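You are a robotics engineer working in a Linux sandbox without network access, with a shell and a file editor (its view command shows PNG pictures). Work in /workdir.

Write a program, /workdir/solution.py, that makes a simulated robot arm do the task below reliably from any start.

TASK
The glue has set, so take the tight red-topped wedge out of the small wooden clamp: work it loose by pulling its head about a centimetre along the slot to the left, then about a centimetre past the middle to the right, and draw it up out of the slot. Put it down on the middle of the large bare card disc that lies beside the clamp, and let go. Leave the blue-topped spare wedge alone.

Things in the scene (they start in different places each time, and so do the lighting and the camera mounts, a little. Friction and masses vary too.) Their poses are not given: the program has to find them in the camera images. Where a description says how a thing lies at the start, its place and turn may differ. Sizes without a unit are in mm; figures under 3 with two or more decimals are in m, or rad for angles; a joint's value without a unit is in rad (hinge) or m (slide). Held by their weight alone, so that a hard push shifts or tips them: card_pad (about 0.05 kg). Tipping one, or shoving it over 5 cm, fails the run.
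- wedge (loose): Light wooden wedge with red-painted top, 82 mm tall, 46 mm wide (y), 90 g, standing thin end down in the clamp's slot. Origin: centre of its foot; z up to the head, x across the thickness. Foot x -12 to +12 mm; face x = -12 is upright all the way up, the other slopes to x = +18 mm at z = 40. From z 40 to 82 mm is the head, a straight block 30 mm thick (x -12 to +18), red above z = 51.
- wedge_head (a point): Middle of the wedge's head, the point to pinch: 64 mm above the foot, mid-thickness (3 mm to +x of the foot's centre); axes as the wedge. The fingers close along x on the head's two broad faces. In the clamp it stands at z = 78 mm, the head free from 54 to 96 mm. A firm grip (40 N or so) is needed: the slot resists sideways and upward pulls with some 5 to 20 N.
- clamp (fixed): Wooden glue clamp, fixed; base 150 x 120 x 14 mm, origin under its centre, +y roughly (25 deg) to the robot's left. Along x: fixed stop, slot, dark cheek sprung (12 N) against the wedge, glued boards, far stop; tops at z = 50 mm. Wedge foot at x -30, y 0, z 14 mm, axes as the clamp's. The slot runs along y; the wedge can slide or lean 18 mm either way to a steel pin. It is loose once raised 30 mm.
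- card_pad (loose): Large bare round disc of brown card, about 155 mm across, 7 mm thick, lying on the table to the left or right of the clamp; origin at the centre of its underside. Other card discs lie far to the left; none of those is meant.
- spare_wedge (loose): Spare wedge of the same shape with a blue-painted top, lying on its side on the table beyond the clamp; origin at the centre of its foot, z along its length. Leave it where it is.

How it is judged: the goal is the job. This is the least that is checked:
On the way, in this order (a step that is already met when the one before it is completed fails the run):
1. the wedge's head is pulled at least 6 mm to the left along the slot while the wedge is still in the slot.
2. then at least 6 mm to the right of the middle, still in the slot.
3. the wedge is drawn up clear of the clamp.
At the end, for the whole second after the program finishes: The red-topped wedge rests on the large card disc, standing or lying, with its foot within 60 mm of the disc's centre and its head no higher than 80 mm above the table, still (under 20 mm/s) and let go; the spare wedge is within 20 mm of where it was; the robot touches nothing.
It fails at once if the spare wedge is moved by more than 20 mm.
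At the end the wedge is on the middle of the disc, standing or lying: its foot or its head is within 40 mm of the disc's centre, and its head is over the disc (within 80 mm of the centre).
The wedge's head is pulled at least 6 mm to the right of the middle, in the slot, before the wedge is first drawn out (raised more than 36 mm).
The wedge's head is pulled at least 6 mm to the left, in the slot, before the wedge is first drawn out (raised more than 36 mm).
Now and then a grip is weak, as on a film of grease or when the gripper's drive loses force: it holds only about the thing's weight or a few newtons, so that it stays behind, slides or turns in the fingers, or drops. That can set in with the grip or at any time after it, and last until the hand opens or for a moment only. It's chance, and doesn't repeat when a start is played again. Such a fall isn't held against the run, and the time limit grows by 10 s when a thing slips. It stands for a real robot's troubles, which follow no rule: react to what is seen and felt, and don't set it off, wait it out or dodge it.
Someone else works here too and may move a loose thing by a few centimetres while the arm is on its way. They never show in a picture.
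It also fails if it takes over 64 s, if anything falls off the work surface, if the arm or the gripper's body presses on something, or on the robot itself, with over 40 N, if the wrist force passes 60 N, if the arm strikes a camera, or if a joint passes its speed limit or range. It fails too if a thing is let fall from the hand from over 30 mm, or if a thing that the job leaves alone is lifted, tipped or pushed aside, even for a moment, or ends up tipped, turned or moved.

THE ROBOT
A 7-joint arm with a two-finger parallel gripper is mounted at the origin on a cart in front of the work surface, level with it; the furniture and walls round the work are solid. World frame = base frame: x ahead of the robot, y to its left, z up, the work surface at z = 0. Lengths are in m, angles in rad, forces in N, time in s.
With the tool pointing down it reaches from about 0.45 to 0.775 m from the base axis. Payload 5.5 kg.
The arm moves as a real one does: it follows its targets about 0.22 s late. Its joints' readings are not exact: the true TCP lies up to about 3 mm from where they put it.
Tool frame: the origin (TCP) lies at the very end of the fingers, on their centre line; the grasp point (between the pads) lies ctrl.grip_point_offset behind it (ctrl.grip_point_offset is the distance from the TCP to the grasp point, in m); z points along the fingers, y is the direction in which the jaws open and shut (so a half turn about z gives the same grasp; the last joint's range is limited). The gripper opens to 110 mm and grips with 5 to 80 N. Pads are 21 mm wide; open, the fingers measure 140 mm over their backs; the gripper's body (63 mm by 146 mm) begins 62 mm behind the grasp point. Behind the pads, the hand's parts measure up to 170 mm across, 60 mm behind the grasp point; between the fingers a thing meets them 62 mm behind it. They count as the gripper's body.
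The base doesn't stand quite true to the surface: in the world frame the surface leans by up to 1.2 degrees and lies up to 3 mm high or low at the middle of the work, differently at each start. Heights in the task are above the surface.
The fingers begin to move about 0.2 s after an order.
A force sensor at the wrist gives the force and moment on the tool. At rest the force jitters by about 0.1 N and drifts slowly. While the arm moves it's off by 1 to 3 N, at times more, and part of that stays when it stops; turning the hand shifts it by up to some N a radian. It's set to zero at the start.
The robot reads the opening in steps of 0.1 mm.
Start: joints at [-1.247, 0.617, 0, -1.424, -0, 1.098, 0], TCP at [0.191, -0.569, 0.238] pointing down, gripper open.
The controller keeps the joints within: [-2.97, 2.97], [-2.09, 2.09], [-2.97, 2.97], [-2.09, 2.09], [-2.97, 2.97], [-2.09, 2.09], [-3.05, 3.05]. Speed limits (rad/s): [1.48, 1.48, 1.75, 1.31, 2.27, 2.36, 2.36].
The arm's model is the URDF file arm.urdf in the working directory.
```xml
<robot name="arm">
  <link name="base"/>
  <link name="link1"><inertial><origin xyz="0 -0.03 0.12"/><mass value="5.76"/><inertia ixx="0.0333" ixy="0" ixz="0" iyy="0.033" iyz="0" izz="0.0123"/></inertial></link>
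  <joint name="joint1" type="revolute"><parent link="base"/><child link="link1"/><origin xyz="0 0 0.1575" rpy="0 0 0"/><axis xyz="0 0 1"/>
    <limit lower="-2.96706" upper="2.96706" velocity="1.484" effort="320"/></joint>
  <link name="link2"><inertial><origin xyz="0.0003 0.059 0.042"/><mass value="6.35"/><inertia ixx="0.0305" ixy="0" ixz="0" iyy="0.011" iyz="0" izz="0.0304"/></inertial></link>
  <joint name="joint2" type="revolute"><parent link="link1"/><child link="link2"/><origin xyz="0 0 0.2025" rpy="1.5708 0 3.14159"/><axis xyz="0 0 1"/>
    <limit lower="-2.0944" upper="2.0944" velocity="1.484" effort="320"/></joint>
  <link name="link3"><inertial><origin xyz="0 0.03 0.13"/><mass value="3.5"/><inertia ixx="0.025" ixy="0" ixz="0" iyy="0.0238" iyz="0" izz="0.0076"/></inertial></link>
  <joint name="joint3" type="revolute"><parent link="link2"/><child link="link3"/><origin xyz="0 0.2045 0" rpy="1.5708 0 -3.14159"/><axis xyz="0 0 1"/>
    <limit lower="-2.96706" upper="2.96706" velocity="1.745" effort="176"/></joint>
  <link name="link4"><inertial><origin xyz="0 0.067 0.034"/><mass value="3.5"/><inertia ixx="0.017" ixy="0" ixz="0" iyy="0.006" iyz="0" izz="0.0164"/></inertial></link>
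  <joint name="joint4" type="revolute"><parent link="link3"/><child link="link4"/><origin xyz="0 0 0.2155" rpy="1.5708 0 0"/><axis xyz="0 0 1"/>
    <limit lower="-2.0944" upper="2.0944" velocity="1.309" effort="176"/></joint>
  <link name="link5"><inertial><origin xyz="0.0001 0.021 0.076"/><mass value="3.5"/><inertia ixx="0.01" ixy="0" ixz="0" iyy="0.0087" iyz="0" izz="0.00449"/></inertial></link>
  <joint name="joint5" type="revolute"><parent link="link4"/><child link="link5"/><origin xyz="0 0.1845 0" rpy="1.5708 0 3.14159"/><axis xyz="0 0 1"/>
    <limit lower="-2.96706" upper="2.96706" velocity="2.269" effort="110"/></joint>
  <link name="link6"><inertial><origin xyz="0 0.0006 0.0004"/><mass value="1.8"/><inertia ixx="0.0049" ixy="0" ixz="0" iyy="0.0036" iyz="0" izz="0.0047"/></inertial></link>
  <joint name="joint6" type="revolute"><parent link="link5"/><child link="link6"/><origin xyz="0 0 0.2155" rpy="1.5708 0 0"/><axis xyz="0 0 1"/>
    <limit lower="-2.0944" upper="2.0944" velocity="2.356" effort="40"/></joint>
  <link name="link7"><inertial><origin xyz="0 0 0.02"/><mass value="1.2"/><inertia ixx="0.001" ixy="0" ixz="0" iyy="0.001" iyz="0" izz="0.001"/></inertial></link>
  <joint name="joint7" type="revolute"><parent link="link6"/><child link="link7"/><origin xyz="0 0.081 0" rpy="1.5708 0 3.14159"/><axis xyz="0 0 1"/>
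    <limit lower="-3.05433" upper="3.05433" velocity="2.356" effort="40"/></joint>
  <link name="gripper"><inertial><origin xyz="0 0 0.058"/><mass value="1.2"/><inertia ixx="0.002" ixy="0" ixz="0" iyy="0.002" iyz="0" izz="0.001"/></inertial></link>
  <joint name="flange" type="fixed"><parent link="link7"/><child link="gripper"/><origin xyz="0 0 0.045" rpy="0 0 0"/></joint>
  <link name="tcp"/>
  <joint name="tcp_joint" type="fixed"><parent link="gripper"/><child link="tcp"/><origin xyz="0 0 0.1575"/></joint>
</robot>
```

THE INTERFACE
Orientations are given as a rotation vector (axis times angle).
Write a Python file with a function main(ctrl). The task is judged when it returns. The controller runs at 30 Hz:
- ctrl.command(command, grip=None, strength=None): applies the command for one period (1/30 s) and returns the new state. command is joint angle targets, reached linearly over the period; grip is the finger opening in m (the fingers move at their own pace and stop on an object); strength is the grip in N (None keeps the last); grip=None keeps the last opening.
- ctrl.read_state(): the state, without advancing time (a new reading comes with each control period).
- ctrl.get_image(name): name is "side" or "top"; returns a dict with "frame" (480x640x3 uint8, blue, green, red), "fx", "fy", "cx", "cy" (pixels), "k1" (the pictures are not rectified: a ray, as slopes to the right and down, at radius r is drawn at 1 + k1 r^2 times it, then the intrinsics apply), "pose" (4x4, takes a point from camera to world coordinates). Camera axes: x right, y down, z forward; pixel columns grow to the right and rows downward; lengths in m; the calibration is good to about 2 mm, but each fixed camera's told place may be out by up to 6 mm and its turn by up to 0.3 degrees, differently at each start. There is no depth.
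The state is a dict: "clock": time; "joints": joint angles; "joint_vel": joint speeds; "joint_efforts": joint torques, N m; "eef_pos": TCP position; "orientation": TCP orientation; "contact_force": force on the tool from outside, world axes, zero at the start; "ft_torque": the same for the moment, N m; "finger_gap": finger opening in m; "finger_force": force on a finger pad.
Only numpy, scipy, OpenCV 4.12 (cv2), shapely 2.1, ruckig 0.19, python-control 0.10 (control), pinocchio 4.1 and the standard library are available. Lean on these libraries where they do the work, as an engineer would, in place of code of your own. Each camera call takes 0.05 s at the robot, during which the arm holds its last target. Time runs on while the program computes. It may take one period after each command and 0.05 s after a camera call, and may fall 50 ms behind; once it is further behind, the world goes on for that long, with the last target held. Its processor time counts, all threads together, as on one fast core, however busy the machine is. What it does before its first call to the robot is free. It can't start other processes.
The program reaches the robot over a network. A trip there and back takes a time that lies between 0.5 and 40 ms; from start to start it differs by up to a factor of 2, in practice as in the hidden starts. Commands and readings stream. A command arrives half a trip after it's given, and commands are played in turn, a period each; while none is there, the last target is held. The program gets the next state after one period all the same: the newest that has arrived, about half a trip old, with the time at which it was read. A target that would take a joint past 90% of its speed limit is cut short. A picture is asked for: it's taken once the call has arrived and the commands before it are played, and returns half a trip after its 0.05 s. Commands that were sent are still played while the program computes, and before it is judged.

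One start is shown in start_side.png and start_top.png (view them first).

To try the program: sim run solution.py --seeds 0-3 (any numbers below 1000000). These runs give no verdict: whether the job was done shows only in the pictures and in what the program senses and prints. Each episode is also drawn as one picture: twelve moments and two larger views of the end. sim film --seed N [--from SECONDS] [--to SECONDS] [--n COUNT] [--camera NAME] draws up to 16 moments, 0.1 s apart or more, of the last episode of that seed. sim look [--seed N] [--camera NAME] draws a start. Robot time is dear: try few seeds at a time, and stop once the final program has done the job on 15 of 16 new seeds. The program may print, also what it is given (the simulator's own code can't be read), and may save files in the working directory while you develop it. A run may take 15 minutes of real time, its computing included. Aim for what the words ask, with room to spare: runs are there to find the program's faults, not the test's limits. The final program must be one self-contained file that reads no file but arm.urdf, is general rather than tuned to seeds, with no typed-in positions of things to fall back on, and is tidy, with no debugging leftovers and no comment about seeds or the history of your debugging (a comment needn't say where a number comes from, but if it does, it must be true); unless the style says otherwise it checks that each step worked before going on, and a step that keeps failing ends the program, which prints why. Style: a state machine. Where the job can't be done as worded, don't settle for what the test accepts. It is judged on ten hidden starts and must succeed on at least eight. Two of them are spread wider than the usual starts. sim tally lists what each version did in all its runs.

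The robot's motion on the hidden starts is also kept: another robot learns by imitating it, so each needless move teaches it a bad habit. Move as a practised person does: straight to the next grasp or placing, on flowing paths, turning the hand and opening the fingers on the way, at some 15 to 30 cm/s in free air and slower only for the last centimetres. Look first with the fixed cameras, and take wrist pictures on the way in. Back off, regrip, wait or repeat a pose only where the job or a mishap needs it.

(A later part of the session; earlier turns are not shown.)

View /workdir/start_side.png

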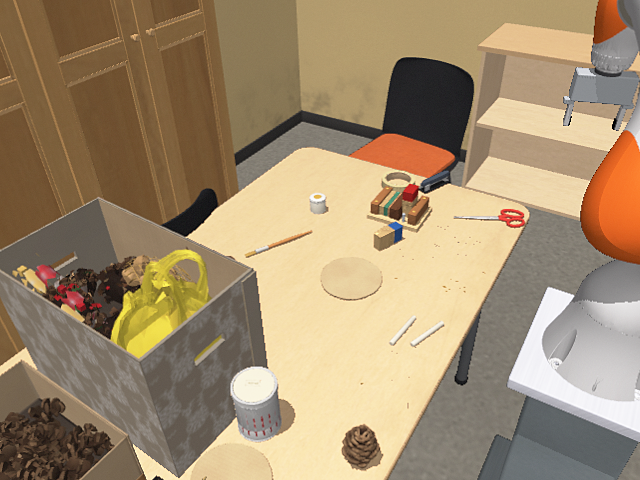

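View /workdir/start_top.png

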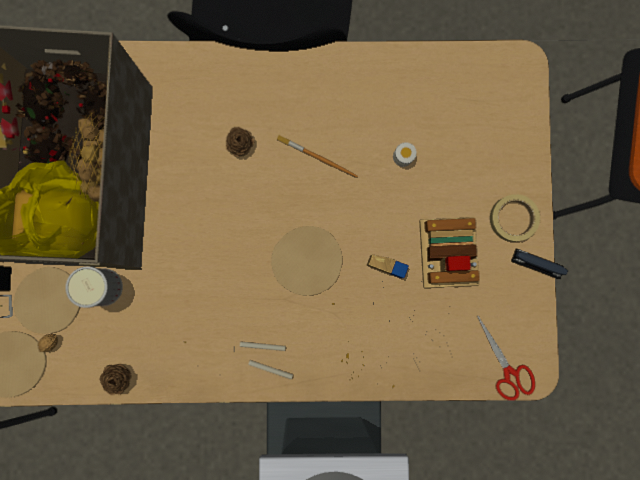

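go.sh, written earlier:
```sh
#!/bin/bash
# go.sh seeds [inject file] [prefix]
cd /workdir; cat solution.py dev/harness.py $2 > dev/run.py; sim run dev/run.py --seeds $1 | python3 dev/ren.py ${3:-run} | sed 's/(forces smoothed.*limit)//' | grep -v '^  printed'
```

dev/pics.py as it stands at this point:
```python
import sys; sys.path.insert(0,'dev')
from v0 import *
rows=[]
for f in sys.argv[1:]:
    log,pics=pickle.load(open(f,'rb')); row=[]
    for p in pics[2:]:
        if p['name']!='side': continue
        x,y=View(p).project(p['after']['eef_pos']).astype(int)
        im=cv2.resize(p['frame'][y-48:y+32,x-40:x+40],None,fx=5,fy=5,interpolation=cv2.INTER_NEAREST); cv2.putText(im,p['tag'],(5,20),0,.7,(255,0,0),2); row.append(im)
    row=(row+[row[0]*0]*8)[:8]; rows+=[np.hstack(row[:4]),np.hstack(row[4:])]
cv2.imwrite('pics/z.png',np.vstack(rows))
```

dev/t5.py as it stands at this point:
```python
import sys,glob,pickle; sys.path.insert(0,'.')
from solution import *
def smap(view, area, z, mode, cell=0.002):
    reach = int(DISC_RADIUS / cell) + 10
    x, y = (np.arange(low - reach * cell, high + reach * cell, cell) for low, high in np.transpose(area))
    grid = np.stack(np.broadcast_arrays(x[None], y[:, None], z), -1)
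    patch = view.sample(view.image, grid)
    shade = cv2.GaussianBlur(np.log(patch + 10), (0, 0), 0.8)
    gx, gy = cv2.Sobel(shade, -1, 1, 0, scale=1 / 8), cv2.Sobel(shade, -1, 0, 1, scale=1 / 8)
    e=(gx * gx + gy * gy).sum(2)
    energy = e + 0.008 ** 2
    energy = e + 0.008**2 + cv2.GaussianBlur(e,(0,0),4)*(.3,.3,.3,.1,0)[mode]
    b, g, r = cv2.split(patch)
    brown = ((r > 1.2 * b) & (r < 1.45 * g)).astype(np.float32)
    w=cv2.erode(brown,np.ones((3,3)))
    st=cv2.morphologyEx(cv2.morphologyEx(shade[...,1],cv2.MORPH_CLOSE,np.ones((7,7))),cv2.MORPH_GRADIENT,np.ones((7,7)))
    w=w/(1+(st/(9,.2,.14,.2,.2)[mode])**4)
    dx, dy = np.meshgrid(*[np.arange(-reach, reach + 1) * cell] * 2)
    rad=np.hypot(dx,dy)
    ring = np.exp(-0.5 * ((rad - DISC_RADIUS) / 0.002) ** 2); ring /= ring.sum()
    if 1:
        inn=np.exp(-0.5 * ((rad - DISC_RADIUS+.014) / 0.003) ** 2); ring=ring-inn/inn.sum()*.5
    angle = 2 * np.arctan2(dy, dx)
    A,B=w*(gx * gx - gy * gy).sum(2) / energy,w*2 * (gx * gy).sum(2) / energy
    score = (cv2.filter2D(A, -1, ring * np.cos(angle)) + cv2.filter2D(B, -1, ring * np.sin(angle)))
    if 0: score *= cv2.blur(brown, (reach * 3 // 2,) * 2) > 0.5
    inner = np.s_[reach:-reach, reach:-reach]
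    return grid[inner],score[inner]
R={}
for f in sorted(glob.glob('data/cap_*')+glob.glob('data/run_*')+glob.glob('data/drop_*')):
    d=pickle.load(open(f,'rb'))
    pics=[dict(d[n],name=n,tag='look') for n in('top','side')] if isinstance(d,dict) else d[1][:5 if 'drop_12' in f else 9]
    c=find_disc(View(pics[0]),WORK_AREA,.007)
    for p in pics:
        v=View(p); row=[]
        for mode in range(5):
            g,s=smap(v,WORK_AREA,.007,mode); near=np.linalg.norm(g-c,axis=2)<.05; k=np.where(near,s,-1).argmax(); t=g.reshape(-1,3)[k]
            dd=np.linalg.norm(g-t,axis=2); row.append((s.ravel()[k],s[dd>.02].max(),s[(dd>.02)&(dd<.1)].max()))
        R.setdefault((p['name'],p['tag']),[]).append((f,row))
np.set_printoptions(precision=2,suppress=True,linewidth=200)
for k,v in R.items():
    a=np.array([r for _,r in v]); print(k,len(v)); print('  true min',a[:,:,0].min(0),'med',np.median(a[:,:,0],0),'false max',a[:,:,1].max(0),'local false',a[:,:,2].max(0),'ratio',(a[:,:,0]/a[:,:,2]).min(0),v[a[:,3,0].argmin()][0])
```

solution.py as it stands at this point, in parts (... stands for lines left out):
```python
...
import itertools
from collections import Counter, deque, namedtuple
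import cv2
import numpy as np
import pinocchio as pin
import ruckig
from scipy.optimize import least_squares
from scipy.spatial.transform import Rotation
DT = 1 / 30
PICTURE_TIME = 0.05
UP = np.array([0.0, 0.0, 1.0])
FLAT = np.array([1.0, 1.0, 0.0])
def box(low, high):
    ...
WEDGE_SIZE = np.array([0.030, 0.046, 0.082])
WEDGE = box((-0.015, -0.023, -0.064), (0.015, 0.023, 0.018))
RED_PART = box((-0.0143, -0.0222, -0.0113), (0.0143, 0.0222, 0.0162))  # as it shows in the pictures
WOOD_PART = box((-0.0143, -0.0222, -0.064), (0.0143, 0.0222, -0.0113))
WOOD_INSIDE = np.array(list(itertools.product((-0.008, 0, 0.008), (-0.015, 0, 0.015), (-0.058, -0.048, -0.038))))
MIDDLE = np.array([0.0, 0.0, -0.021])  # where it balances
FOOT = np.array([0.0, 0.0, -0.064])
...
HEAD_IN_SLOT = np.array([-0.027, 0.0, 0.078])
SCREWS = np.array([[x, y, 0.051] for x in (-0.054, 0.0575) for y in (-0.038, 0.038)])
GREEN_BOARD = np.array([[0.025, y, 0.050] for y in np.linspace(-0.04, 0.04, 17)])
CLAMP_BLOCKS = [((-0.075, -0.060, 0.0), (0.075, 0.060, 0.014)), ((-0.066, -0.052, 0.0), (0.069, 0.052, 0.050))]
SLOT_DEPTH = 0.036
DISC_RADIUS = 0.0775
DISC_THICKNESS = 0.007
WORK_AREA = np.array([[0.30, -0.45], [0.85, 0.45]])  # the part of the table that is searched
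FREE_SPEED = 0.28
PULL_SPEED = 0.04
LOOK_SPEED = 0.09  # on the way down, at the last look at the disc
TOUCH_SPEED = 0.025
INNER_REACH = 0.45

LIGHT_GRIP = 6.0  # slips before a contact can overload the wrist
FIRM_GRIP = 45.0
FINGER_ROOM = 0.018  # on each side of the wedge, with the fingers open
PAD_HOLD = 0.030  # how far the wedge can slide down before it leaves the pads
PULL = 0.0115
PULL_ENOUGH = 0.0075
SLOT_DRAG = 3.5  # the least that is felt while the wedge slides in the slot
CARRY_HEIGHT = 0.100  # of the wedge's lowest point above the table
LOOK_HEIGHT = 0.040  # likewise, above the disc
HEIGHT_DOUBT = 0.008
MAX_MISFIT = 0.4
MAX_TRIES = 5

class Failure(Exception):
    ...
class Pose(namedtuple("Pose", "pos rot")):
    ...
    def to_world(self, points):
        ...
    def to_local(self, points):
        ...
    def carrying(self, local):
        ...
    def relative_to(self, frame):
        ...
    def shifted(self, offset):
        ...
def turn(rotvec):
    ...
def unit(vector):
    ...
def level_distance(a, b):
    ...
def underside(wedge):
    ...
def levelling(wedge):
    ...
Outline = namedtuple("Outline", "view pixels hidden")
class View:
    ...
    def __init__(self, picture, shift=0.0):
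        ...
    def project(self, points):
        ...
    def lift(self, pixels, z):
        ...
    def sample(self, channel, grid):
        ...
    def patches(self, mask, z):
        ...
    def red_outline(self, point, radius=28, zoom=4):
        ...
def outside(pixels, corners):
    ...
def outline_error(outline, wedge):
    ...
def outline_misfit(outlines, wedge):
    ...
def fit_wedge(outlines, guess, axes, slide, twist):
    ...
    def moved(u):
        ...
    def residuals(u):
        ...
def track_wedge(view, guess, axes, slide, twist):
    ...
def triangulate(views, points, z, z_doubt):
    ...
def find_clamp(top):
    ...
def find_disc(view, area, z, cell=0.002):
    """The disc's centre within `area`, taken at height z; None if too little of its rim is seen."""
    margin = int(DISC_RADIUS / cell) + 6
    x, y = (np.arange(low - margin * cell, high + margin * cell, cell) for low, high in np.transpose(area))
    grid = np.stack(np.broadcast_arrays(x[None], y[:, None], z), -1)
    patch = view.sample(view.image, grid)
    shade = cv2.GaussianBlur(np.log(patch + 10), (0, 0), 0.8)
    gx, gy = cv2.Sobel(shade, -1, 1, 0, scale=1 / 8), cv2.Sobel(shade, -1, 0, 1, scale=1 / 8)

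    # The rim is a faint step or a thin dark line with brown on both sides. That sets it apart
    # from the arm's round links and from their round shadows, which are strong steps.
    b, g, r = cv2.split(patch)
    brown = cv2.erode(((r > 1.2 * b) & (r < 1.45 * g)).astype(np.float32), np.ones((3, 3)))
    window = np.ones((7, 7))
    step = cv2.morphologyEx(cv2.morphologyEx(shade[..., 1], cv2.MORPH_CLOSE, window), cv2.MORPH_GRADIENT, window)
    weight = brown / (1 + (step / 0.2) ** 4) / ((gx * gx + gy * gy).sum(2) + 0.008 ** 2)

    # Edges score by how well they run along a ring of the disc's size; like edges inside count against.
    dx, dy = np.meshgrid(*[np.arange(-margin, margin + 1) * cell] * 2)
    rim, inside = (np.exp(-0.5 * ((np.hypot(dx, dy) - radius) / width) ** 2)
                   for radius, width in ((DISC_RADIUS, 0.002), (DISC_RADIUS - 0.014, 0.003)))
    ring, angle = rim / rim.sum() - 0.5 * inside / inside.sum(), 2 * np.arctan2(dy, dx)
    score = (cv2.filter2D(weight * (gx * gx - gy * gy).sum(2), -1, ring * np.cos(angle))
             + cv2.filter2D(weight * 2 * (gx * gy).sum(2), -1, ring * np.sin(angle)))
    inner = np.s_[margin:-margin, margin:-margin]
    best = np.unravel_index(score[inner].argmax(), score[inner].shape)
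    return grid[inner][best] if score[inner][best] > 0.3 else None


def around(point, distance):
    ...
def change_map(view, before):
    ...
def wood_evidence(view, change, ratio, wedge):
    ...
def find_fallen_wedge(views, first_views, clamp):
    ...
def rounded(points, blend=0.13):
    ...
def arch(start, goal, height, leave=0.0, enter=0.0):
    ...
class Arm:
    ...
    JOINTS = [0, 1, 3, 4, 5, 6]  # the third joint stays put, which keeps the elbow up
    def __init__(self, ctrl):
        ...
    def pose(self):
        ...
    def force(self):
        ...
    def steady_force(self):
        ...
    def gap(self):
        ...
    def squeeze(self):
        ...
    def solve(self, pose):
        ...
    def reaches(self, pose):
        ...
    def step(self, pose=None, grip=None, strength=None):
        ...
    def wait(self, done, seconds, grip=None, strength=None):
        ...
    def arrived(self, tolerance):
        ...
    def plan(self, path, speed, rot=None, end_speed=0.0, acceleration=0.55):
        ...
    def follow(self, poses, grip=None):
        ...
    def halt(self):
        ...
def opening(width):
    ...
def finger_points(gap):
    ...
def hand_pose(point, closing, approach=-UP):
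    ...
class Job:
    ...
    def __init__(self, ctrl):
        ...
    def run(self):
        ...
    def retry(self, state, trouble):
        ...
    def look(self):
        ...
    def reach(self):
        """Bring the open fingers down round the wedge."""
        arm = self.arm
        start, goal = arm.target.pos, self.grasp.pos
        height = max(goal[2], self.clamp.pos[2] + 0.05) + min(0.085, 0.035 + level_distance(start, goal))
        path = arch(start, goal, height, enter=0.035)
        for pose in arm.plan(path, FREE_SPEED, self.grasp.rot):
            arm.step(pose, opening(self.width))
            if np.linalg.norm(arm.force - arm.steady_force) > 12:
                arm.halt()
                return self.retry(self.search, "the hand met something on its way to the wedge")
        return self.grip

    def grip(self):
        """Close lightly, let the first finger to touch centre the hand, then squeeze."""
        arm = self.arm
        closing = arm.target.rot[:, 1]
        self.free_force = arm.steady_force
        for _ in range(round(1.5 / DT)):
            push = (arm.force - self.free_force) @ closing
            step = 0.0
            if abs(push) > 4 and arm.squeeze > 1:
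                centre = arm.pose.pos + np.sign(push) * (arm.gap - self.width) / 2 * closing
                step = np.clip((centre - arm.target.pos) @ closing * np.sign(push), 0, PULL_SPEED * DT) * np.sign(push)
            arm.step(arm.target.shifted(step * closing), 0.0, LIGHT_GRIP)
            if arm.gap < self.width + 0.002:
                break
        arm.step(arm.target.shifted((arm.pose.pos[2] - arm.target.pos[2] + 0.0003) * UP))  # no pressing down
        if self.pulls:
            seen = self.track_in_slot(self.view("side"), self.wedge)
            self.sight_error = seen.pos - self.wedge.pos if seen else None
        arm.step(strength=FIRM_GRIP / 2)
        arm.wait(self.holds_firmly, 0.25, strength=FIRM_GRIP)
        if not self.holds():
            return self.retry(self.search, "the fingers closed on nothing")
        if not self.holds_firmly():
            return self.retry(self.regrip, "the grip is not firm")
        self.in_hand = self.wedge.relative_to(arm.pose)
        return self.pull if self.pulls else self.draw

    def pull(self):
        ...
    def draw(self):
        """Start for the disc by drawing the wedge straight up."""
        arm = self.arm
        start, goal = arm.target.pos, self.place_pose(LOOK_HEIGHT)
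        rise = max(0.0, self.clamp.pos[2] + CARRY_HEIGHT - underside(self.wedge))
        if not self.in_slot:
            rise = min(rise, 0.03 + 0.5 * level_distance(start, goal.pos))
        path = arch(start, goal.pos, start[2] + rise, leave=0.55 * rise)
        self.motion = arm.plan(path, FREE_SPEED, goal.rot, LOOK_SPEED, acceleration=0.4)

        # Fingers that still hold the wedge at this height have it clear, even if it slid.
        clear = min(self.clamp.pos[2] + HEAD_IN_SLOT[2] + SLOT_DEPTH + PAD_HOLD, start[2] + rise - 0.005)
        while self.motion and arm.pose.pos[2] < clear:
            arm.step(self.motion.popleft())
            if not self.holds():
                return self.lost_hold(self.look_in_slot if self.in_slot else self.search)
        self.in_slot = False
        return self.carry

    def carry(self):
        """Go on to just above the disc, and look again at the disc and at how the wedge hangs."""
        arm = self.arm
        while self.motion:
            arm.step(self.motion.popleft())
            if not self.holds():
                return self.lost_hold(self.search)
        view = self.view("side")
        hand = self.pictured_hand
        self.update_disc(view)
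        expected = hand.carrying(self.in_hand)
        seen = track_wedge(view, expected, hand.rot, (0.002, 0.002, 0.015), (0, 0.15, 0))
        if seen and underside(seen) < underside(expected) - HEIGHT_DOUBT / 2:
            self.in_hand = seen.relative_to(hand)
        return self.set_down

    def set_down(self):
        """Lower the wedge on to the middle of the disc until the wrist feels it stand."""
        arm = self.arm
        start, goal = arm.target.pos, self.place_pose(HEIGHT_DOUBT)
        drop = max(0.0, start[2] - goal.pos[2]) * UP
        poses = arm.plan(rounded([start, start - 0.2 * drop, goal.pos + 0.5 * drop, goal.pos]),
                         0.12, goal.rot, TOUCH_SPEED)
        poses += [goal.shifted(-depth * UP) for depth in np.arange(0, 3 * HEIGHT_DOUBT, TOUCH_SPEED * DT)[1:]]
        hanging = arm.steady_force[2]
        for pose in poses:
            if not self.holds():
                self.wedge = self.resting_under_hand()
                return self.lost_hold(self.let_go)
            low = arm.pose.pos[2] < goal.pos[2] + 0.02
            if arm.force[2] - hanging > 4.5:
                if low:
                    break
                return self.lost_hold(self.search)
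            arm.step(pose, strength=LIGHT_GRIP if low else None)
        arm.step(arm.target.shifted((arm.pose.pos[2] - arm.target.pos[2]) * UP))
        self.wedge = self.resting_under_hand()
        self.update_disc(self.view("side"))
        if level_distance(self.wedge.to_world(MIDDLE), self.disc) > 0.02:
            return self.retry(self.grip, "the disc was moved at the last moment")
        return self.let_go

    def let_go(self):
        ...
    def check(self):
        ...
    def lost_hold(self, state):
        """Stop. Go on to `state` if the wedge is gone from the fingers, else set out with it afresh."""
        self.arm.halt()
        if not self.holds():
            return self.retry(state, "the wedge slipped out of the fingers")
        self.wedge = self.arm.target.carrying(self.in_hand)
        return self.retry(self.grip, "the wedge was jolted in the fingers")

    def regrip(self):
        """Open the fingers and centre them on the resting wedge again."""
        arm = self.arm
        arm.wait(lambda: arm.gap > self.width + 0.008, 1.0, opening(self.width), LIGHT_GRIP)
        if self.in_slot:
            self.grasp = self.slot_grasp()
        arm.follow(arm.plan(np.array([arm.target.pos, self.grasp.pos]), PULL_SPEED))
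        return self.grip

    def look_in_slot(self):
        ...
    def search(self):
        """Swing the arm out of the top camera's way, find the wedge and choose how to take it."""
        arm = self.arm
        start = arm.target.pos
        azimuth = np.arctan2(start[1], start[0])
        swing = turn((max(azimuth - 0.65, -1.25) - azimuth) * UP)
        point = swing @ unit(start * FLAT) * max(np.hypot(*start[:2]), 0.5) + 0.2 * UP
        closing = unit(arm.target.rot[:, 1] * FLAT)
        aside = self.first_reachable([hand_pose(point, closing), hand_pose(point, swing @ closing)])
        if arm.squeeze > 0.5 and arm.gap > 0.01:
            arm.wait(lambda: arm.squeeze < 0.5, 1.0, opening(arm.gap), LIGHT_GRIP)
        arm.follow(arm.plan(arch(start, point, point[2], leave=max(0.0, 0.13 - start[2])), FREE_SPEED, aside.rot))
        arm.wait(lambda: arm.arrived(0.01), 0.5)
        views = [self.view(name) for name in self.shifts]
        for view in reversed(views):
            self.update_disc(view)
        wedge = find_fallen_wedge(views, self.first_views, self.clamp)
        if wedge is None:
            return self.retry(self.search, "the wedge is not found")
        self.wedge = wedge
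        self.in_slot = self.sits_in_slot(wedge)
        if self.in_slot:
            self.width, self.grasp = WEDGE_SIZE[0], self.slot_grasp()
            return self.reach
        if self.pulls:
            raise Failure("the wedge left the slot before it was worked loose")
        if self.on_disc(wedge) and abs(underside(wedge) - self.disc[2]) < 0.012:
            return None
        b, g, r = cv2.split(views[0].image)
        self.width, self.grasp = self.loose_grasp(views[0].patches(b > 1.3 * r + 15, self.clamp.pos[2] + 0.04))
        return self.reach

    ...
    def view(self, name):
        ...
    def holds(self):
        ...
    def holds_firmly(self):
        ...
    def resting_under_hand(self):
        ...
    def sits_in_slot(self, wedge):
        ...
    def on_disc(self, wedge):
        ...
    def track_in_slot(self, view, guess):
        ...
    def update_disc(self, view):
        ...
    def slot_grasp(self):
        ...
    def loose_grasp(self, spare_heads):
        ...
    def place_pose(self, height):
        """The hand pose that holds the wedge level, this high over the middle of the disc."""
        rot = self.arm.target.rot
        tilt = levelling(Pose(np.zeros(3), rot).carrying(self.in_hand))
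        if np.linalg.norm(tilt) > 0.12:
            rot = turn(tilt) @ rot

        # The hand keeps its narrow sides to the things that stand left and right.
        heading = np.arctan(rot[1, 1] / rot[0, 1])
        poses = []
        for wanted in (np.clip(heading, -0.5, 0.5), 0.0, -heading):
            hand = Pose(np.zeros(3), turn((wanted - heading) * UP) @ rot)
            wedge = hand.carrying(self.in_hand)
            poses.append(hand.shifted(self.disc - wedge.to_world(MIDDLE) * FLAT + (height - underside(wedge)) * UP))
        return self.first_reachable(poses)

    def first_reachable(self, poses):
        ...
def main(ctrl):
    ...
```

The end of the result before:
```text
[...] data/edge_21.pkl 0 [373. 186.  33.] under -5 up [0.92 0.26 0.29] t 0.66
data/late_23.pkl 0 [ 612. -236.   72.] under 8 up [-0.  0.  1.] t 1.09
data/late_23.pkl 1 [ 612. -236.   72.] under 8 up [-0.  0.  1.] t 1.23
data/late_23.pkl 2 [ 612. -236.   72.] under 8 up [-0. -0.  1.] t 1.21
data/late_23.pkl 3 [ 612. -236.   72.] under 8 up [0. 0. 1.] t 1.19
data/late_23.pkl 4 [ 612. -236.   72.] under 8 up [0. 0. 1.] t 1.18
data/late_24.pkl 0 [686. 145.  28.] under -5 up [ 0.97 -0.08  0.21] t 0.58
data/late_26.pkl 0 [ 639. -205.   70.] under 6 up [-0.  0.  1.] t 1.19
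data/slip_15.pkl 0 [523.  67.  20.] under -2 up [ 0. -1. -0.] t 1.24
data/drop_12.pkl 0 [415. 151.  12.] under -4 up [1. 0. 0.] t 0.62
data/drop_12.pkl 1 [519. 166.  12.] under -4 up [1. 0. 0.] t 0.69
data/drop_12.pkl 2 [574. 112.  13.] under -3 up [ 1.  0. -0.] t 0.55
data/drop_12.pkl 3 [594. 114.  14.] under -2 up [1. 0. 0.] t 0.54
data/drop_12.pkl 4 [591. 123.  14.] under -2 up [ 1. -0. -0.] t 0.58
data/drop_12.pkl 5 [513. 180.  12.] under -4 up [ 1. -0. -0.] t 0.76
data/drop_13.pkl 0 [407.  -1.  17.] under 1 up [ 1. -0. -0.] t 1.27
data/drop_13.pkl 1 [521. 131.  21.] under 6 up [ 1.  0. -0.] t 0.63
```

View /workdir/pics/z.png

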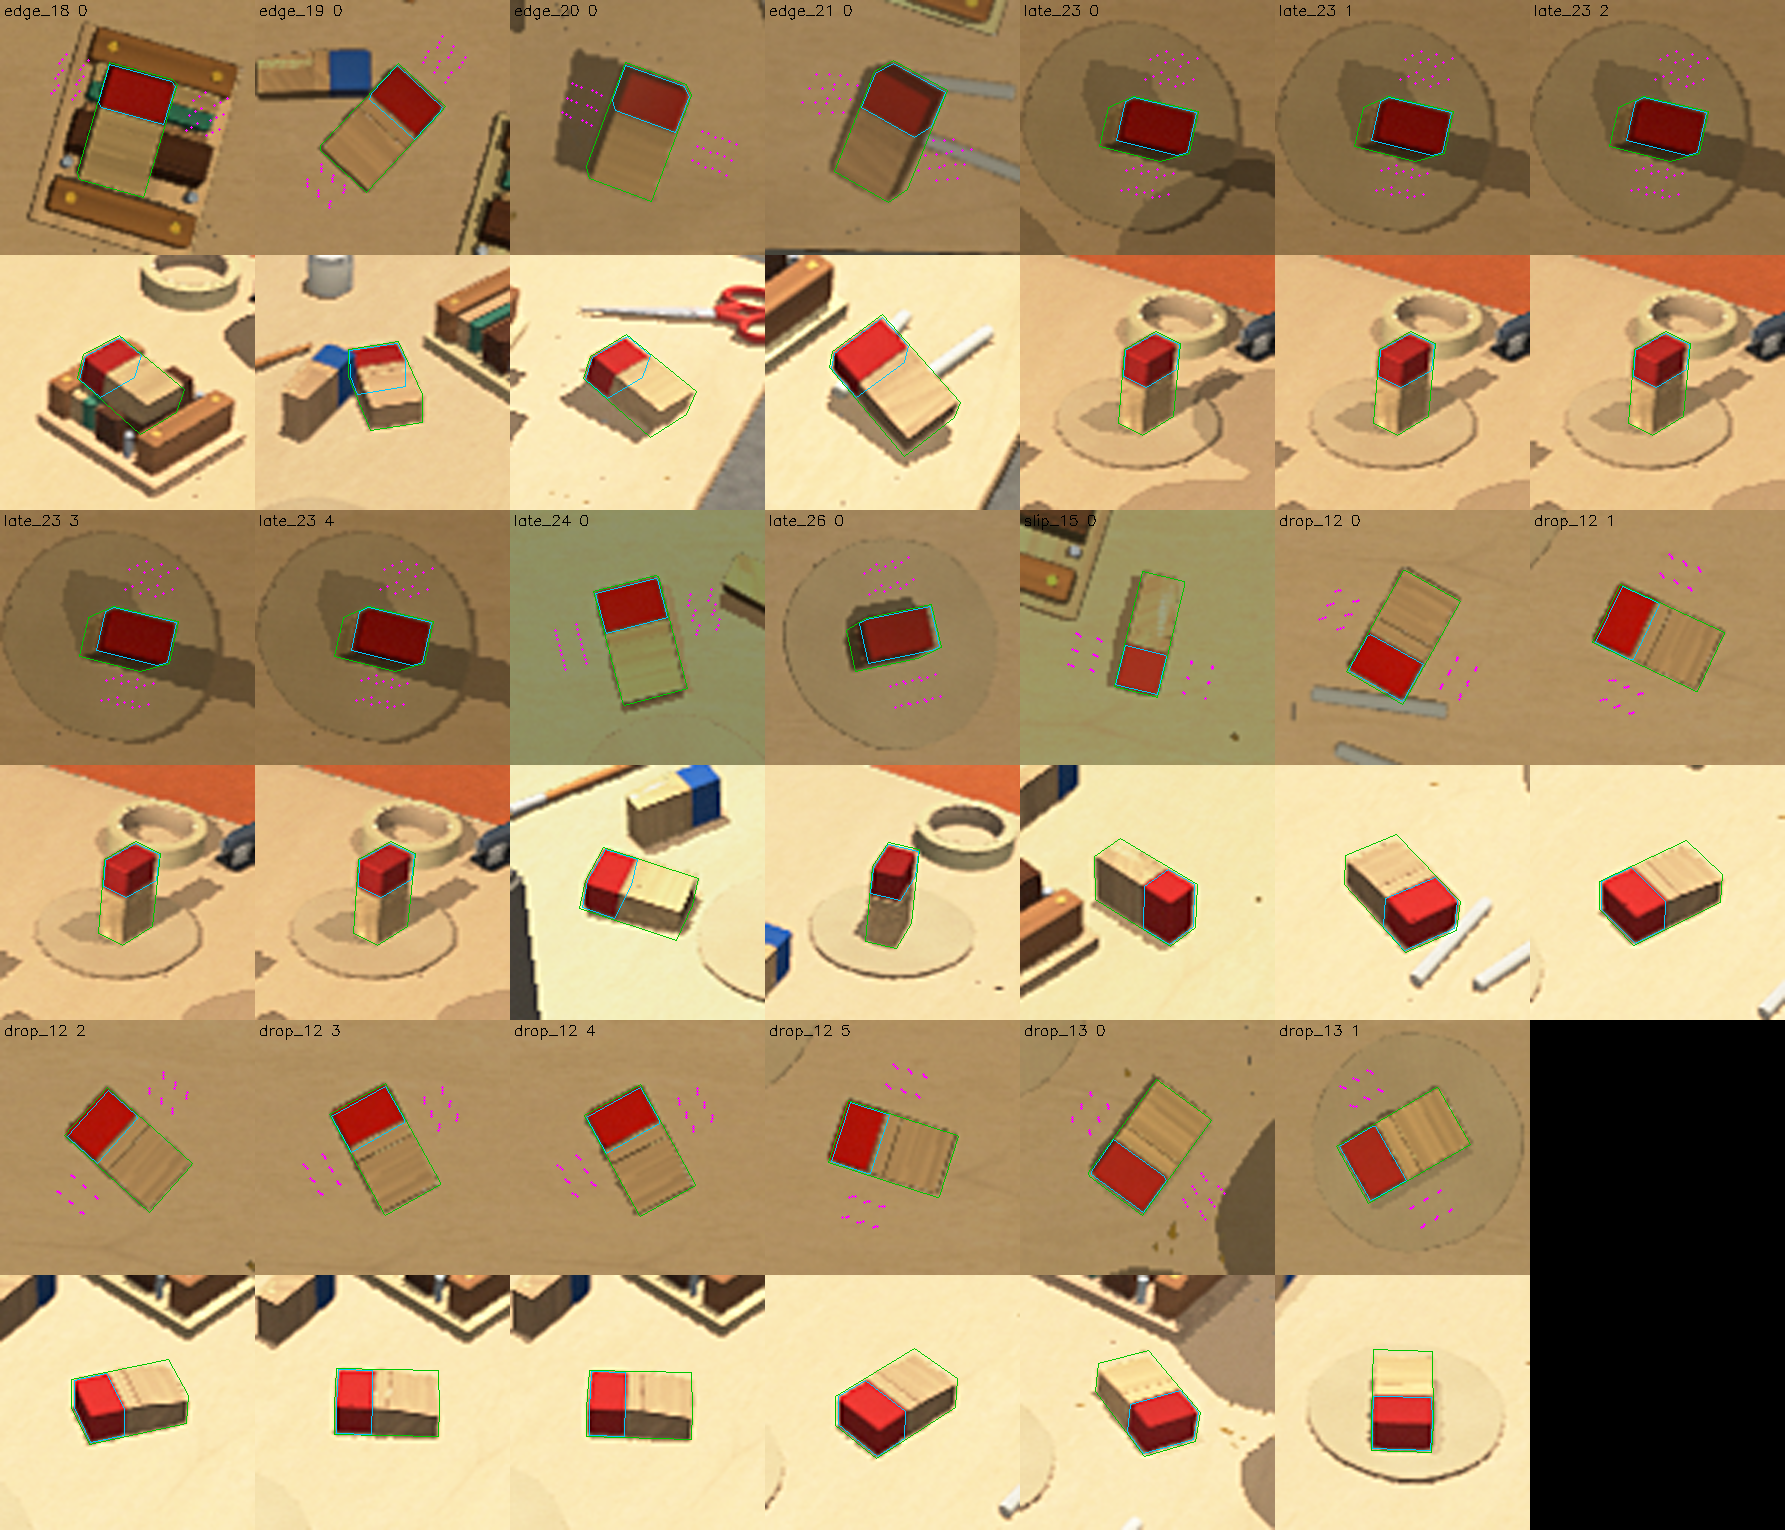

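```bash
cd /workdir; python3 - <<'E'
s=open('solution.py').read()
def rep(a,b):
    global s
    assert s.count(a)>=1,a
    s=s.replace(a,b)
def between(a,b,new):
    global s
    i=s.index(a); j=s.index(b,i); s=s[:i]+new+s[j:]
between("            low = arm.pose.pos[2] < goal","        arm.step(arm.target.shifted((arm.pose.pos[2] - arm.target.pos[2]) * UP))",'''            above, push = arm.pose.pos[2] - goal.pos[2], arm.force[2] - hanging
            if above < 0.01 and push > TOUCH_FORCE:
                break
            if push > 20:
                return self.lost_hold(self.search)
            arm.step(pose, strength=LIGHT_GRIP if above < 0.02 else None)
''')
rep("SLOT_DRAG =","TOUCH_FORCE = 4.5\nSLOT_DRAG =")
rep('self.retry(self.grip, "the wedge was jolted','self.retry(self.draw, "the wedge was jolted')
rep("""            arm.step(self.motion.popleft())
            if not self.holds():
                return self.lost_hold(self.look_in""","""            arm.step(self.motion.popleft(), strength=FIRM_GRIP)
            if not self.holds():
                return self.lost_hold(self.look_in""")
rep("""            if arm.gap < self.width + 0.002:
                break
""","""            if arm.gap < self.width + 0.002:
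                break
        else:
            return self.retry(self.regrip, "the fingers do not close on the wedge")
""")
between("        if self.in_slot:\n            self.grasp = self.slot_grasp()\n        arm.follow","        return self.grip\n\n    def look_in",'''        if self.in_slot:
            slot = self.clamp.rot[:, 1]
            offset = (self.wedge.pos - arm.target.pos) @ slot
            if abs(offset) > 0.003:
                arm.follow(arm.plan(arm.target.pos + np.outer([0, offset], slot), 0.1))
''')
rep("abs(underside(wedge) - self.disc[2]) < 0.012","underside(wedge) < self.disc[2] + 0.015")
rep("(r > 1.2 * b) & (r < 1.45 * g)","(r > 1.15 * b) & (r < 1.55 * g)")
rep("np.clip(heading, -0.5, 0.5)","np.clip(heading, -0.45, 0.45)")
open('solution.py','w').write(s)
E
for s in $(seq 40 109); do p=$(sim look --seed $s --camera top | sed 's/picture: //'); mv $p looks/top_$s.png; done
cat > dev/t7.py <<'E'
import sys,glob,pickle; sys.path.insert(0,'.')
from solution import *
d=pickle.load(open('data/cap_0.pkl','rb'))['top']; T=[];A=[]
for s in range(10,110):
    im=cv2.imread(f'looks/top_{s}.png'); v=View(dict(d,frame=im)); c=find_clamp(v); D=find_disc(v,WORK_AREA,.007)
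    if c is None or D is None: print(s,c,D); continue
    A.append(np.r_[c.pos[:2],np.arctan2(c.rot[1,0],c.rot[0,0]),D[:2]]); a=np.linspace(0,6.28,12)
    for u in v.project(np.vstack([D+.0775*np.c_[np.cos(a),np.sin(a),0*a],c.to_world(SCREWS)])): cv2.circle(im,tuple(map(int,np.round(u))),2,(255,0,0),-1)
    T.append(cv2.resize(im[170:370,130:530],None,fx=.5,fy=.5,interpolation=cv2.INTER_AREA))
print(np.min(A,0).round(3),np.max(A,0).round(3))
cv2.imwrite('pics/z.png',np.vstack([np.hstack(T[i:i+9]) for i in range(0,len(T)-8,9)]))
# all recorded pictures: spread of the disc track
for f in sorted(glob.glob('data/run_*')+glob.glob('data/slip_*')):
    pics=pickle.load(open(f,'rb'))[1]; c=find_disc(View(pics[0]),WORK_AREA,.007)
    r=[find_disc(View(p),around(c,.065),.007) for p in pics[1:]]; print(f[5:-4],[None if x is None else int(1e3*level_distance(x,c)) for x in r])
E
python3 dev/t7.py
```

View /workdir/pics/z.png

```text
[ 0.483 -0.233 -0.34   0.484 -0.27 ] [0.678 0.32  0.345 0.662 0.306]
run_0 [23, 23, 23, 23, 17, 23]
run_1 [11, 11, 11, 11, 7, 7]
run_10 [9, 9, 9, 9, 13, 13, 13]
run_11 [17, 17, 17, 17, 17, 17, 17]
run_2 [17, 17, 19, 17, 17, 17]
run_3 [3, 3, 28, 28, 29, 31]
run_4 [1, 1, 1, 1, 3, 5, 3]
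run_5 [5, 5, 5, 5, 5, 5, 5, 5]
run_6 [3, 3, 5, 3, 3, 4, 4]
run_7 [3, 3, 3, 3, 9, 4, 9]
run_8 [15, 15, 15, 13, 11, 11, 9]
run_9 [24, 24, 24, 24, 33, 34, 33]
slip_12 [4, 4, 4, 4, 4, 4, None, None, None]
slip_14 [3, 5, 5, 5, 3, 4, 4, 4]
slip_15 [17, 17, 17, 17, 1, 17, 17, 19, 19]
slip_16 [7, 7, 7, 7, 7, 7, 27, 27, 27]
slip_17 [8, 8, 8, 8, 5, 12, 12]
slip_22 [7, 7, 7, 7, 7, 7, 7, 7, 7, 7, 7]
slip_34 [13, 13, 13, 13, 13, 13, 13, 14, 13]
```

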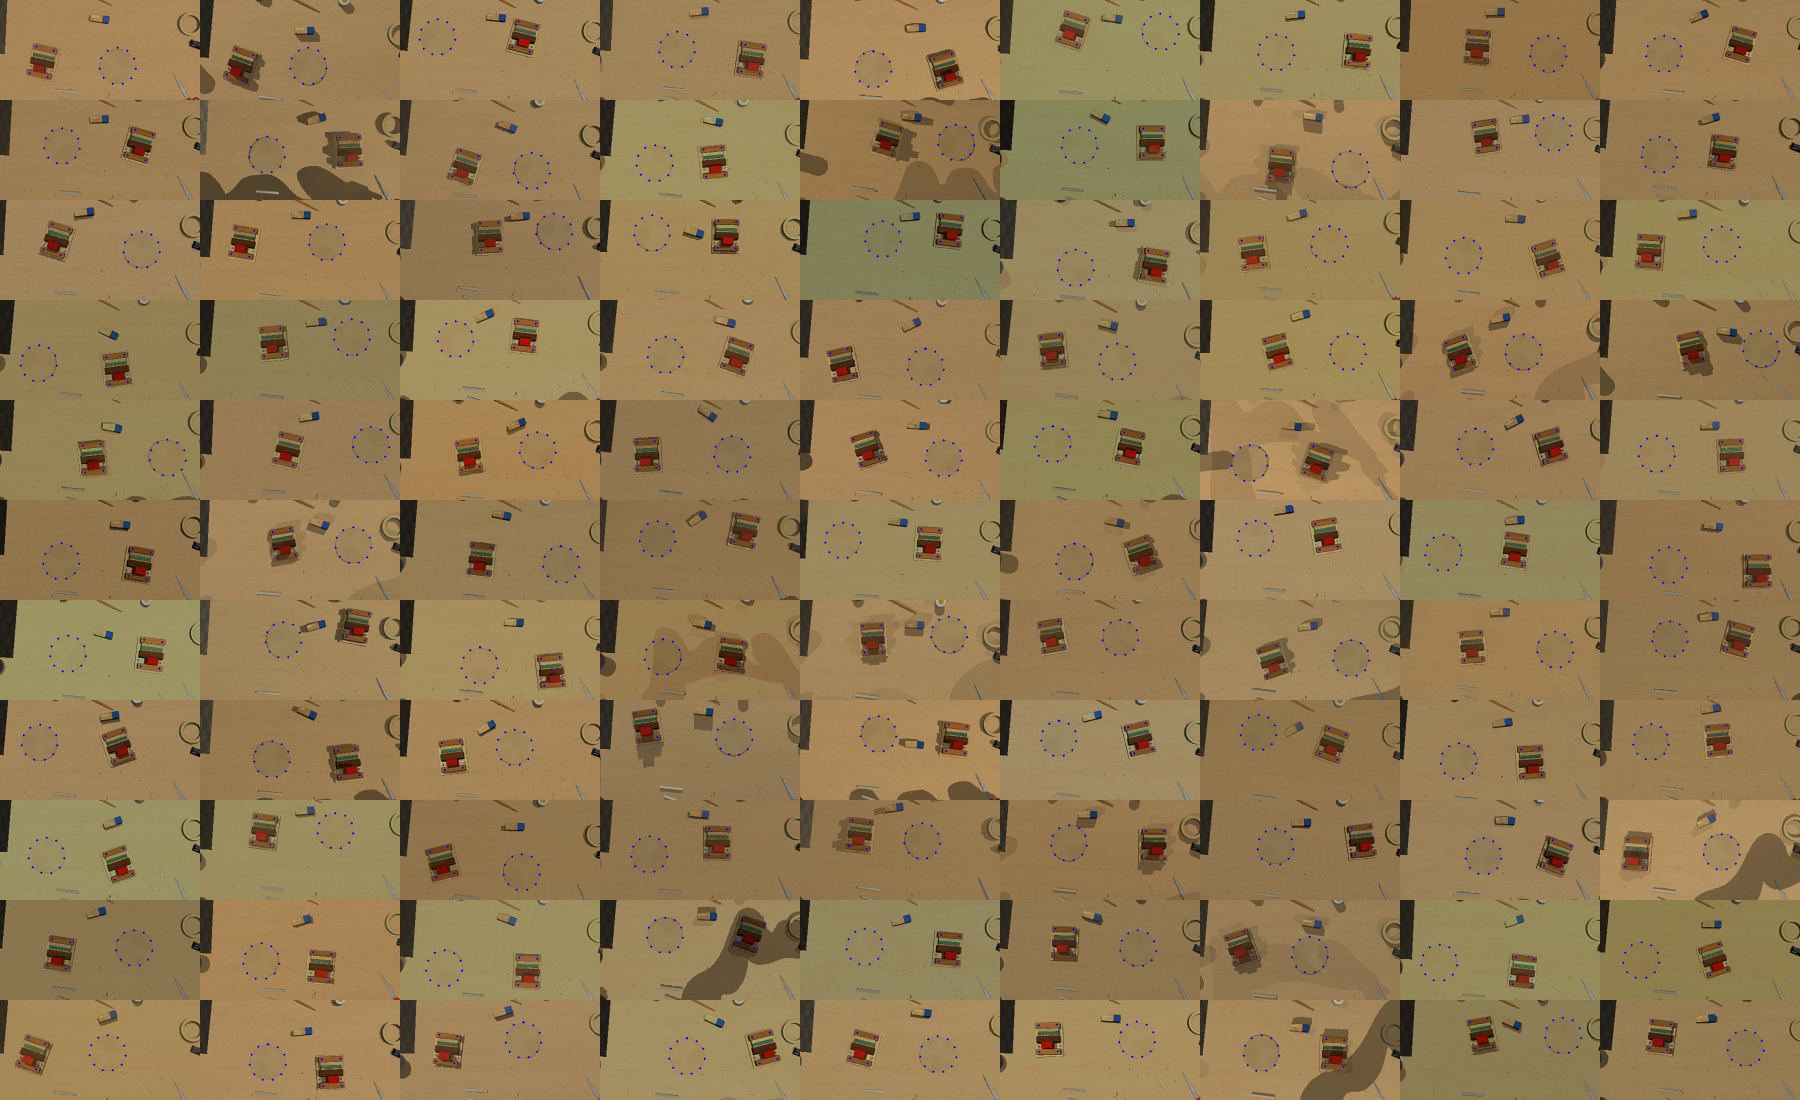

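```bash
cd /workdir; cat > dev/t8.py <<'E'
import sys,glob,pickle; sys.path.insert(0,'.')
src=open('solution.py').read().replace("    inner = np.s_[margin:-margin, margin:-margin]\n","""    inner = np.s_[margin:-margin, margin:-margin]
    return grid[inner],score[inner],cv2.filter2D(brown,-1,rim/rim.sum())[inner],cv2.filter2D(brown/(1+(step/.2)**4),-1,rim/rim.sum())[inner]
""")
exec(src)
np.set_printoptions(precision=2,suppress=True,linewidth=200); R=[]
for f in sorted(sum([glob.glob(f'data/{k}_*') for k in('run','slip','edge','late')],[])):
    pics=pickle.load(open(f,'rb'))[1]; g,s,_,_=find_disc(View(pics[0]),WORK_AREA,.007); c=g.reshape(-1,3)[s.argmax()]
    for p in pics[1:]:
        if p['name']=='top': continue
        g,s,v,v2=find_disc(View(p),around(c,.075),.007); row=[]
        for q in (s,s/np.maximum(v,.5),s/np.maximum(v2,.5),s/np.sqrt(np.maximum(v2,.3))):
            t=g.reshape(-1,3)[q.argmax()]; row+= [q.max(),q[np.linalg.norm(g-t,axis=2)>.016].max()]
        R.append((f,p['tag'],row))
R.sort(key=lambda r:r[2][0])
for r in R[:12]: print(r[0],r[1],np.array(r[2]))
a=np.array([r[2] for r in R]); print(a.min(0),a.max(0),(a[:,::2]/a[:,1::2]).min(0))
E
python3 dev/t8.py
```

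```text
data/slip_12.pkl carry [0.22 0.15 0.23 0.15 0.42 0.19 0.3  0.16]
data/slip_12.pkl set_down [0.23 0.13 0.31 0.21 0.42 0.24 0.31 0.18]
data/slip_12.pkl check [0.24 0.14 0.3  0.16 0.44 0.23 0.32 0.18]
data/slip_34.pkl grip [0.31 0.13 0.36 0.15 0.41 0.17 0.36 0.15]
data/run_7.pkl set_down [0.32 0.16 0.37 0.21 0.63 0.28 0.45 0.21]
data/run_6.pkl pull [0.33 0.13 0.62 0.25 0.65 0.25 0.47 0.19]
data/slip_34.pkl pull [0.33 0.13 0.38 0.16 0.43 0.21 0.38 0.15]
data/late_24.pkl set_down [0.33 0.21 0.42 0.26 0.67 0.31 0.48 0.25]
data/late_23.pkl pull [0.34 0.15 0.52 0.21 0.61 0.31 0.45 0.22]
data/slip_34.pkl pull [0.34 0.14 0.38 0.18 0.43 0.23 0.38 0.17]
data/late_23.pkl grip [0.34 0.17 0.49 0.2  0.61 0.23 0.45 0.19]
data/run_6.pkl grip [0.34 0.14 0.62 0.26 0.66 0.27 0.48 0.2 ]
[0.22 0.09 0.23 0.09 0.41 0.1  0.3  0.1 ] [0.75 0.35 0.75 0.35 0.81 0.38 0.77 0.35] [1.48 1.49 1.52 1.55]
```

```bash
cd /workdir; python3 - <<'E'
s=open('solution.py').read()
def rep(a,b):
    global s
    assert s.count(a)>=1,a
    s=s.replace(a,b)
rep("    weight = brown / (1 + (step / 0.2) ** 4) / ((gx * gx + gy * gy).sum(2) + 0.008 ** 2)\n","    usable = brown / (1 + (step / 0.2) ** 4)\n    weight = usable / ((gx * gx + gy * gy).sum(2) + 0.008 ** 2)\n")
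rep("    inner = np.s_[margin:-margin, margin:-margin]\n","    score /= np.maximum(cv2.filter2D(usable, -1, rim / rim.sum()), 0.5)  # half the rim may be hidden\n    inner = np.s_[margin:-margin, margin:-margin]\n")
rep("score[inner][best] > 0.3 else","score[inner][best] > 0.37 else")
open('solution.py','w').write(s)
E
python3 dev/t7.py | grep -v run_; dev/go.sh 94,76,100,52,90,73
```

```bash
cd /workdir; dev/go.sh 25,27,28 dev/i4.py late | grep -v ' pull '
```

```text
[ 0.483 -0.233 -0.34   0.484 -0.27 ] [0.678 0.32  0.345 0.662 0.306]
slip_12 [4, 4, 4, 4, 4, 3, 8, 8, 8]
slip_14 [3, 5, 5, 5, 3, 4, 4, 4]
slip_15 [17, 17, 17, 17, 1, 17, 17, 19, 19]
slip_16 [7, 7, 7, 7, 7, 7, 27, 27, 27]
slip_17 [8, 8, 8, 8, 5, 12, 12]
slip_22 [7, 7, 7, 7, 7, 7, 7, 7, 7, 5, 7]
slip_34 [13, 13, 13, 13, 11, 13, 14, 16, 13]
seed 94: ran (11.32 s, 0.15 s of it while the program computed)
  peaks : {'wrist_N': 14.96, 'joint_speed': 0.41}; upsets: ['card_pad was moved 22 mm at 7.0 s']
     0.00 look     F 0.0 mis 0.03 disc [616.8, 188.2, 4.8] head [596.4, -166.2, 75.5] yaw -19
     3.70 grip     F16.0 mis 0.01 wedge [-0.0, 0.0, -0.0] hand [-1.5, -0.0, 0.2] sight [1.2, -0.4, 0.0] gap 29.8
     4.39 pull     F 8.4 mis 0.01 disc [616.8, 188.2, 4.8] wedge [-0.5, 10.4, 0.4] hand [-2.0, 10.3, 0.7] inhand [0.6, 1.5, 0.2]
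     5.39 pull     F 6.2 mis 0.00 disc [617.8, 187.2, 4.8] wedge [-0.9, -10.2, 0.7] hand [-2.1, -10.8, 0.9] inhand [0.1, 1.1, 0.2]
     7.65 carry    F 3.0 mis 0.00 disc [630.8, 170.2, 4.8] inhand [0.1, 1.1, 0.2]
     8.82 set_down F11.6 dz -3.2
    10.02 check    F 0.0 mis 0.02 disc [630.8, 170.2, 4.8]
    DONE
seed 76: ran (12.59 s, 0.17 s of it while the program computed)
  peaks : {'wrist_N': 11.37, 'joint_speed': 0.49}; upsets: ['card_pad was moved 20 mm at 8.3 s']
     0.00 look     F 0.0 mis 0.01 disc [603.4, -114.8, 11.3] head [619.9, 253.1, 81.2] yaw 10
     4.98 grip     F 7.4 mis 0.06 wedge [-0.0, 0.0, -0.0] hand [0.2, -0.0, 0.6] sight [0.5, -0.1, 0.0] gap 29.9
     5.68 pull     F 8.0 mis 0.05 disc [603.4, -114.8, 11.3] wedge [0.4, 9.3, 0.3] hand [0.3, 10.1, 0.9] inhand [-0.4, 0.1, 0.6]
     6.68 pull     F 7.3 mis 0.06 disc [602.4, -117.8, 11.3] wedge [-0.2, -9.7, 0.3] hand [0.2, -9.9, 1.0] inhand [-0.1, -0.4, 0.6]
     8.92 carry    F 2.5 mis 0.05 disc [619.4, -106.8, 11.3] inhand [-0.1, -0.4, 0.6]
    10.08 set_down F13.4 dz -3.2
    11.28 check    F 0.0 mis 0.02 disc [619.4, -106.8, 11.3]
    DONE
seed 100: ran (12.38 s, 0.16 s of it while the program computed)
  peaks : {'wrist_N': 17.09, 'joint_speed': 0.42}
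     0.00 look     F 0.0 mis 0.06 disc [557.7, -39.4, 3.3] head [523.6, 290.8, 75.7] yaw -18
     5.01 grip     F17.9 mis 0.01 wedge [0.0, 0.0, 0.0] hand [-0.8, -0.0, 0.4] sight [0.3, 0.1, 0.0] gap 29.8
     5.71 pull     F13.0 mis 0.00 disc [557.7, -39.4, 3.3] wedge [-0.7, 9.9, 0.2] hand [-1.3, 10.3, 0.6] inhand [0.1, 0.5, 0.4]
     6.71 pull     F 7.1 mis 0.01 disc [556.7, -36.4, 3.3] wedge [-0.5, -9.1, 0.7] hand [-1.4, -10.2, 1.1] inhand [0.6, 0.8, 0.4]
     8.81 carry    F 2.3 mis 0.01 disc [557.7, -35.4, 3.3] inhand [0.6, 0.8, 0.4]
     9.88 set_down F13.0 dz -2.4
    11.07 check    F 0.0 mis 0.03 disc [557.7, -37.4, 3.3]
    DONE
seed 52: ran (11.38 s, 0.13 s of it while the program computed)
  peaks : {'wrist_N': 18.04, 'joint_speed': 0.44}
     0.00 look     F 0.0 mis 0.01 disc [516.9, 228.2, 7.7] head [488.8, -52.2, 78.4] yaw -20
     4.05 grip     F20.3 mis 0.02 wedge [-0.0, -0.0, -0.0] hand [-4.8, -0.0, 0.0] sight [0.9, -0.9, 0.0] gap 29.8
     4.75 pull     F 6.8 mis 0.02 disc [516.9, 228.2, 7.7] wedge [-0.2, 10.0, 0.2] hand [-5.0, 10.3, 0.3] inhand [0.2, 4.8, 0.0]
     5.75 pull     F 6.8 mis 0.02 disc [519.9, 229.2, 7.7] wedge [-0.9, -9.7, 0.3] hand [-5.1, -10.5, 0.4] inhand [0.3, 4.2, 0.0]
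     7.75 carry    F 2.7 mis 0.02 disc [518.9, 230.2, 7.7] inhand [0.3, 4.2, 0.0]
     8.88 set_down F12.4 dz -4.1
    10.07 check    F 0.0 mis 0.01 disc [518.9, 230.2, 7.7]
    DONE
seed 90: ran (12.58 s, 0.14 s of it while the program computed)
  peaks : {'wrist_N': 18.09, 'joint_speed': 0.42}; upsets: ['card_pad was moved 30 mm at 2.2 s']
     0.00 look     F 0.0 mis 0.02 disc [557.5, -93.7, 7.1] head [511.6, 271.0, 75.0] yaw -3
     5.10 grip     F21.2 mis 0.03 wedge [-0.0, -0.0, 0.0] hand [-3.3, -0.0, 0.2] sight [1.1, -0.6, 0.0] gap 29.8
     5.81 pull     F 7.4 mis 0.03 disc [557.5, -93.7, 7.1] wedge [-0.1, 9.5, 0.2] hand [-3.5, 10.3, 0.4] inhand [-0.3, 3.4, 0.2]
     6.81 pull     F 7.4 mis 0.02 disc [570.5, -70.7, 7.1] wedge [-0.3, -9.8, 0.5] hand [-3.6, -10.0, 0.6] inhand [-0.1, 3.3, 0.2]
     8.94 carry    F 2.9 mis 0.01 disc [569.5, -69.7, 7.1] inhand [-0.1, 3.3, 0.2]
    10.07 set_down F13.5 dz -4.2
    11.28 check    F 0.0 mis 0.02 disc [569.5, -69.7, 7.1]
    DONE
seed 73: ran (11.42 s, 0.13 s of it while the program computed)
  peaks : {'wrist_N': 15.24, 'joint_speed': 0.37}
     0.00 look     F 0.0 mis 0.02 disc [606.3, 260.7, 4.5] head [563.8, -90.8, 76.1] yaw 19
     3.82 grip     F15.6 mis 0.04 wedge [0.0, -0.0, -0.0] hand [-0.5, -0.0, 0.4] sight [0.9, 0.2, 0.0] gap 29.8
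     4.52 pull     F 8.4 mis 0.05 disc [606.3, 260.7, 4.5] wedge [-0.1, 9.7, 0.4] hand [-0.7, 10.3, 0.8] inhand [-0.2, 0.6, 0.4]
     5.52 pull     F 7.0 mis 0.04 disc [605.3, 261.7, 4.5] wedge [-0.3, -9.6, 0.4] hand [-0.9, -10.2, 0.9] inhand [0.2, 0.6, 0.4]
     7.78 carry    F 2.7 mis 0.03 disc [602.3, 260.7, 4.5] inhand [0.2, 0.6, 0.4]
     8.92 set_down F12.9 dz -4.1
    10.12 check    F 0.0 mis 0.02 disc [602.3, 260.7, 4.5]
    DONE
seed 52 drawn, picture: /workdir/pics/film_53_52.png
seed 73 drawn, picture: /workdir/pics/film_53_73.png
seed 76 drawn, picture: /workdir/pics/film_53_76.png
seed 90 drawn, picture: /workdir/pics/film_53_90.png
seed 94 drawn, picture: /workdir/pics/film_53_94.png
seed 100 drawn, picture: /workdir/pics/film_53_100.png
6 run
```

```text
seed 25: ran (10.53 s, 0.16 s of it while the program computed)
  peaks : {'wrist_N': 14.46, 'joint_speed': 0.42}
     0.00 look     F 0.0 mis 0.01 disc [477.3, -216.9, 6.1] head [460.1, 92.4, 77.9] yaw -5
     4.28 grip     F12.9 mis 0.02 wedge [-0.0, -0.0, 0.0] hand [1.0, -0.0, 0.7] sight [-0.4, -0.4, 0.0] gap 29.9
    inject late 1
     7.96 carry    F 2.3 mis 0.02 disc [473.3, -216.9, 6.1] inhand [-0.1, -1.4, 0.7]
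    8.3 s: the wedge slipped out of the fingers
     8.26 set_down F 5.3 dz 46.9
     9.22 check    F 0.0 mis 0.01 disc [474.3, -217.9, 6.1]
    DONE
seed 27: ran (9.87 s, 0.12 s of it while the program computed)
  peaks : {'wrist_N': 16.12, 'joint_speed': 0.38}; upsets: ['card_pad was moved 32 mm at 3.1 s']
     0.00 look     F 0.0 mis 0.04 disc [529.7, 178.4, 4.2] head [515.7, -100.9, 74.6] yaw -7
     3.67 grip     F17.2 mis 0.01 wedge [0.0, 0.0, 0.0] hand [-0.8, -0.0, 0.3] sight [0.5, -0.1, 0.0] gap 29.8
    inject late 4
     7.40 carry    F 2.9 mis 0.02 disc [499.7, 198.4, 4.2] inhand [-0.1, 0.8, 0.3]
    7.6 s: the wedge slipped out of the fingers
     7.60 set_down F 6.4 dz 55.1
     8.56 check    F 0.0 mis 0.02 disc [504.7, 197.4, 4.2]
    DONE
seed 28: ran (20.61 s, 1.52 s of it while the program computed)
  peaks : {'wrist_N': 13.76, 'joint_speed': 0.64}
     0.00 look     F 0.0 mis 0.04 disc [559.7, -171.6, 6.3] head [579.3, 200.5, 78.6] yaw -19
     4.90 grip     F15.2 mis 0.03 wedge [-0.0, -0.0, 0.0] hand [3.2, -0.1, 0.6] sight [0.6, 0.7, 0.0] gap 29.8
    inject late 8
    8.9 s: the wedge slipped out of the fingers
     8.90 carry    F 7.4 disc [558.7, -170.6, 6.3] inhand [-0.3, -3.2, 0.6]
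    11.10 search   F 2.5 mis 0.02 disc [558.7, -172.6, 6.3] wedge [235.0, -375.1, -64.4] hand [-5.0, -714.9, 121.4]
    15.50 grip     F 7.2 wedge [235.0, -375.1, -64.4] hand [217.4, -372.0, -53.0] sight [0.6, 0.7, 0.0] gap 46.1
    16.93 carry    F 2.8 mis 0.03 disc [557.7, -169.6, 6.3] inhand [-17.9, -0.0, 11.4]
    18.10 set_down F12.1 dz -4.9
    19.30 check    F 0.0 mis 0.06 disc [557.7, -169.6, 6.3]
    DONE
seed 25 drawn, picture: /workdir/pics/film_56_25.png
seed 27 drawn, picture: /workdir/pics/film_56_27.png
seed 28 drawn, picture: /workdir/pics/film_56_28.png
3 run
```

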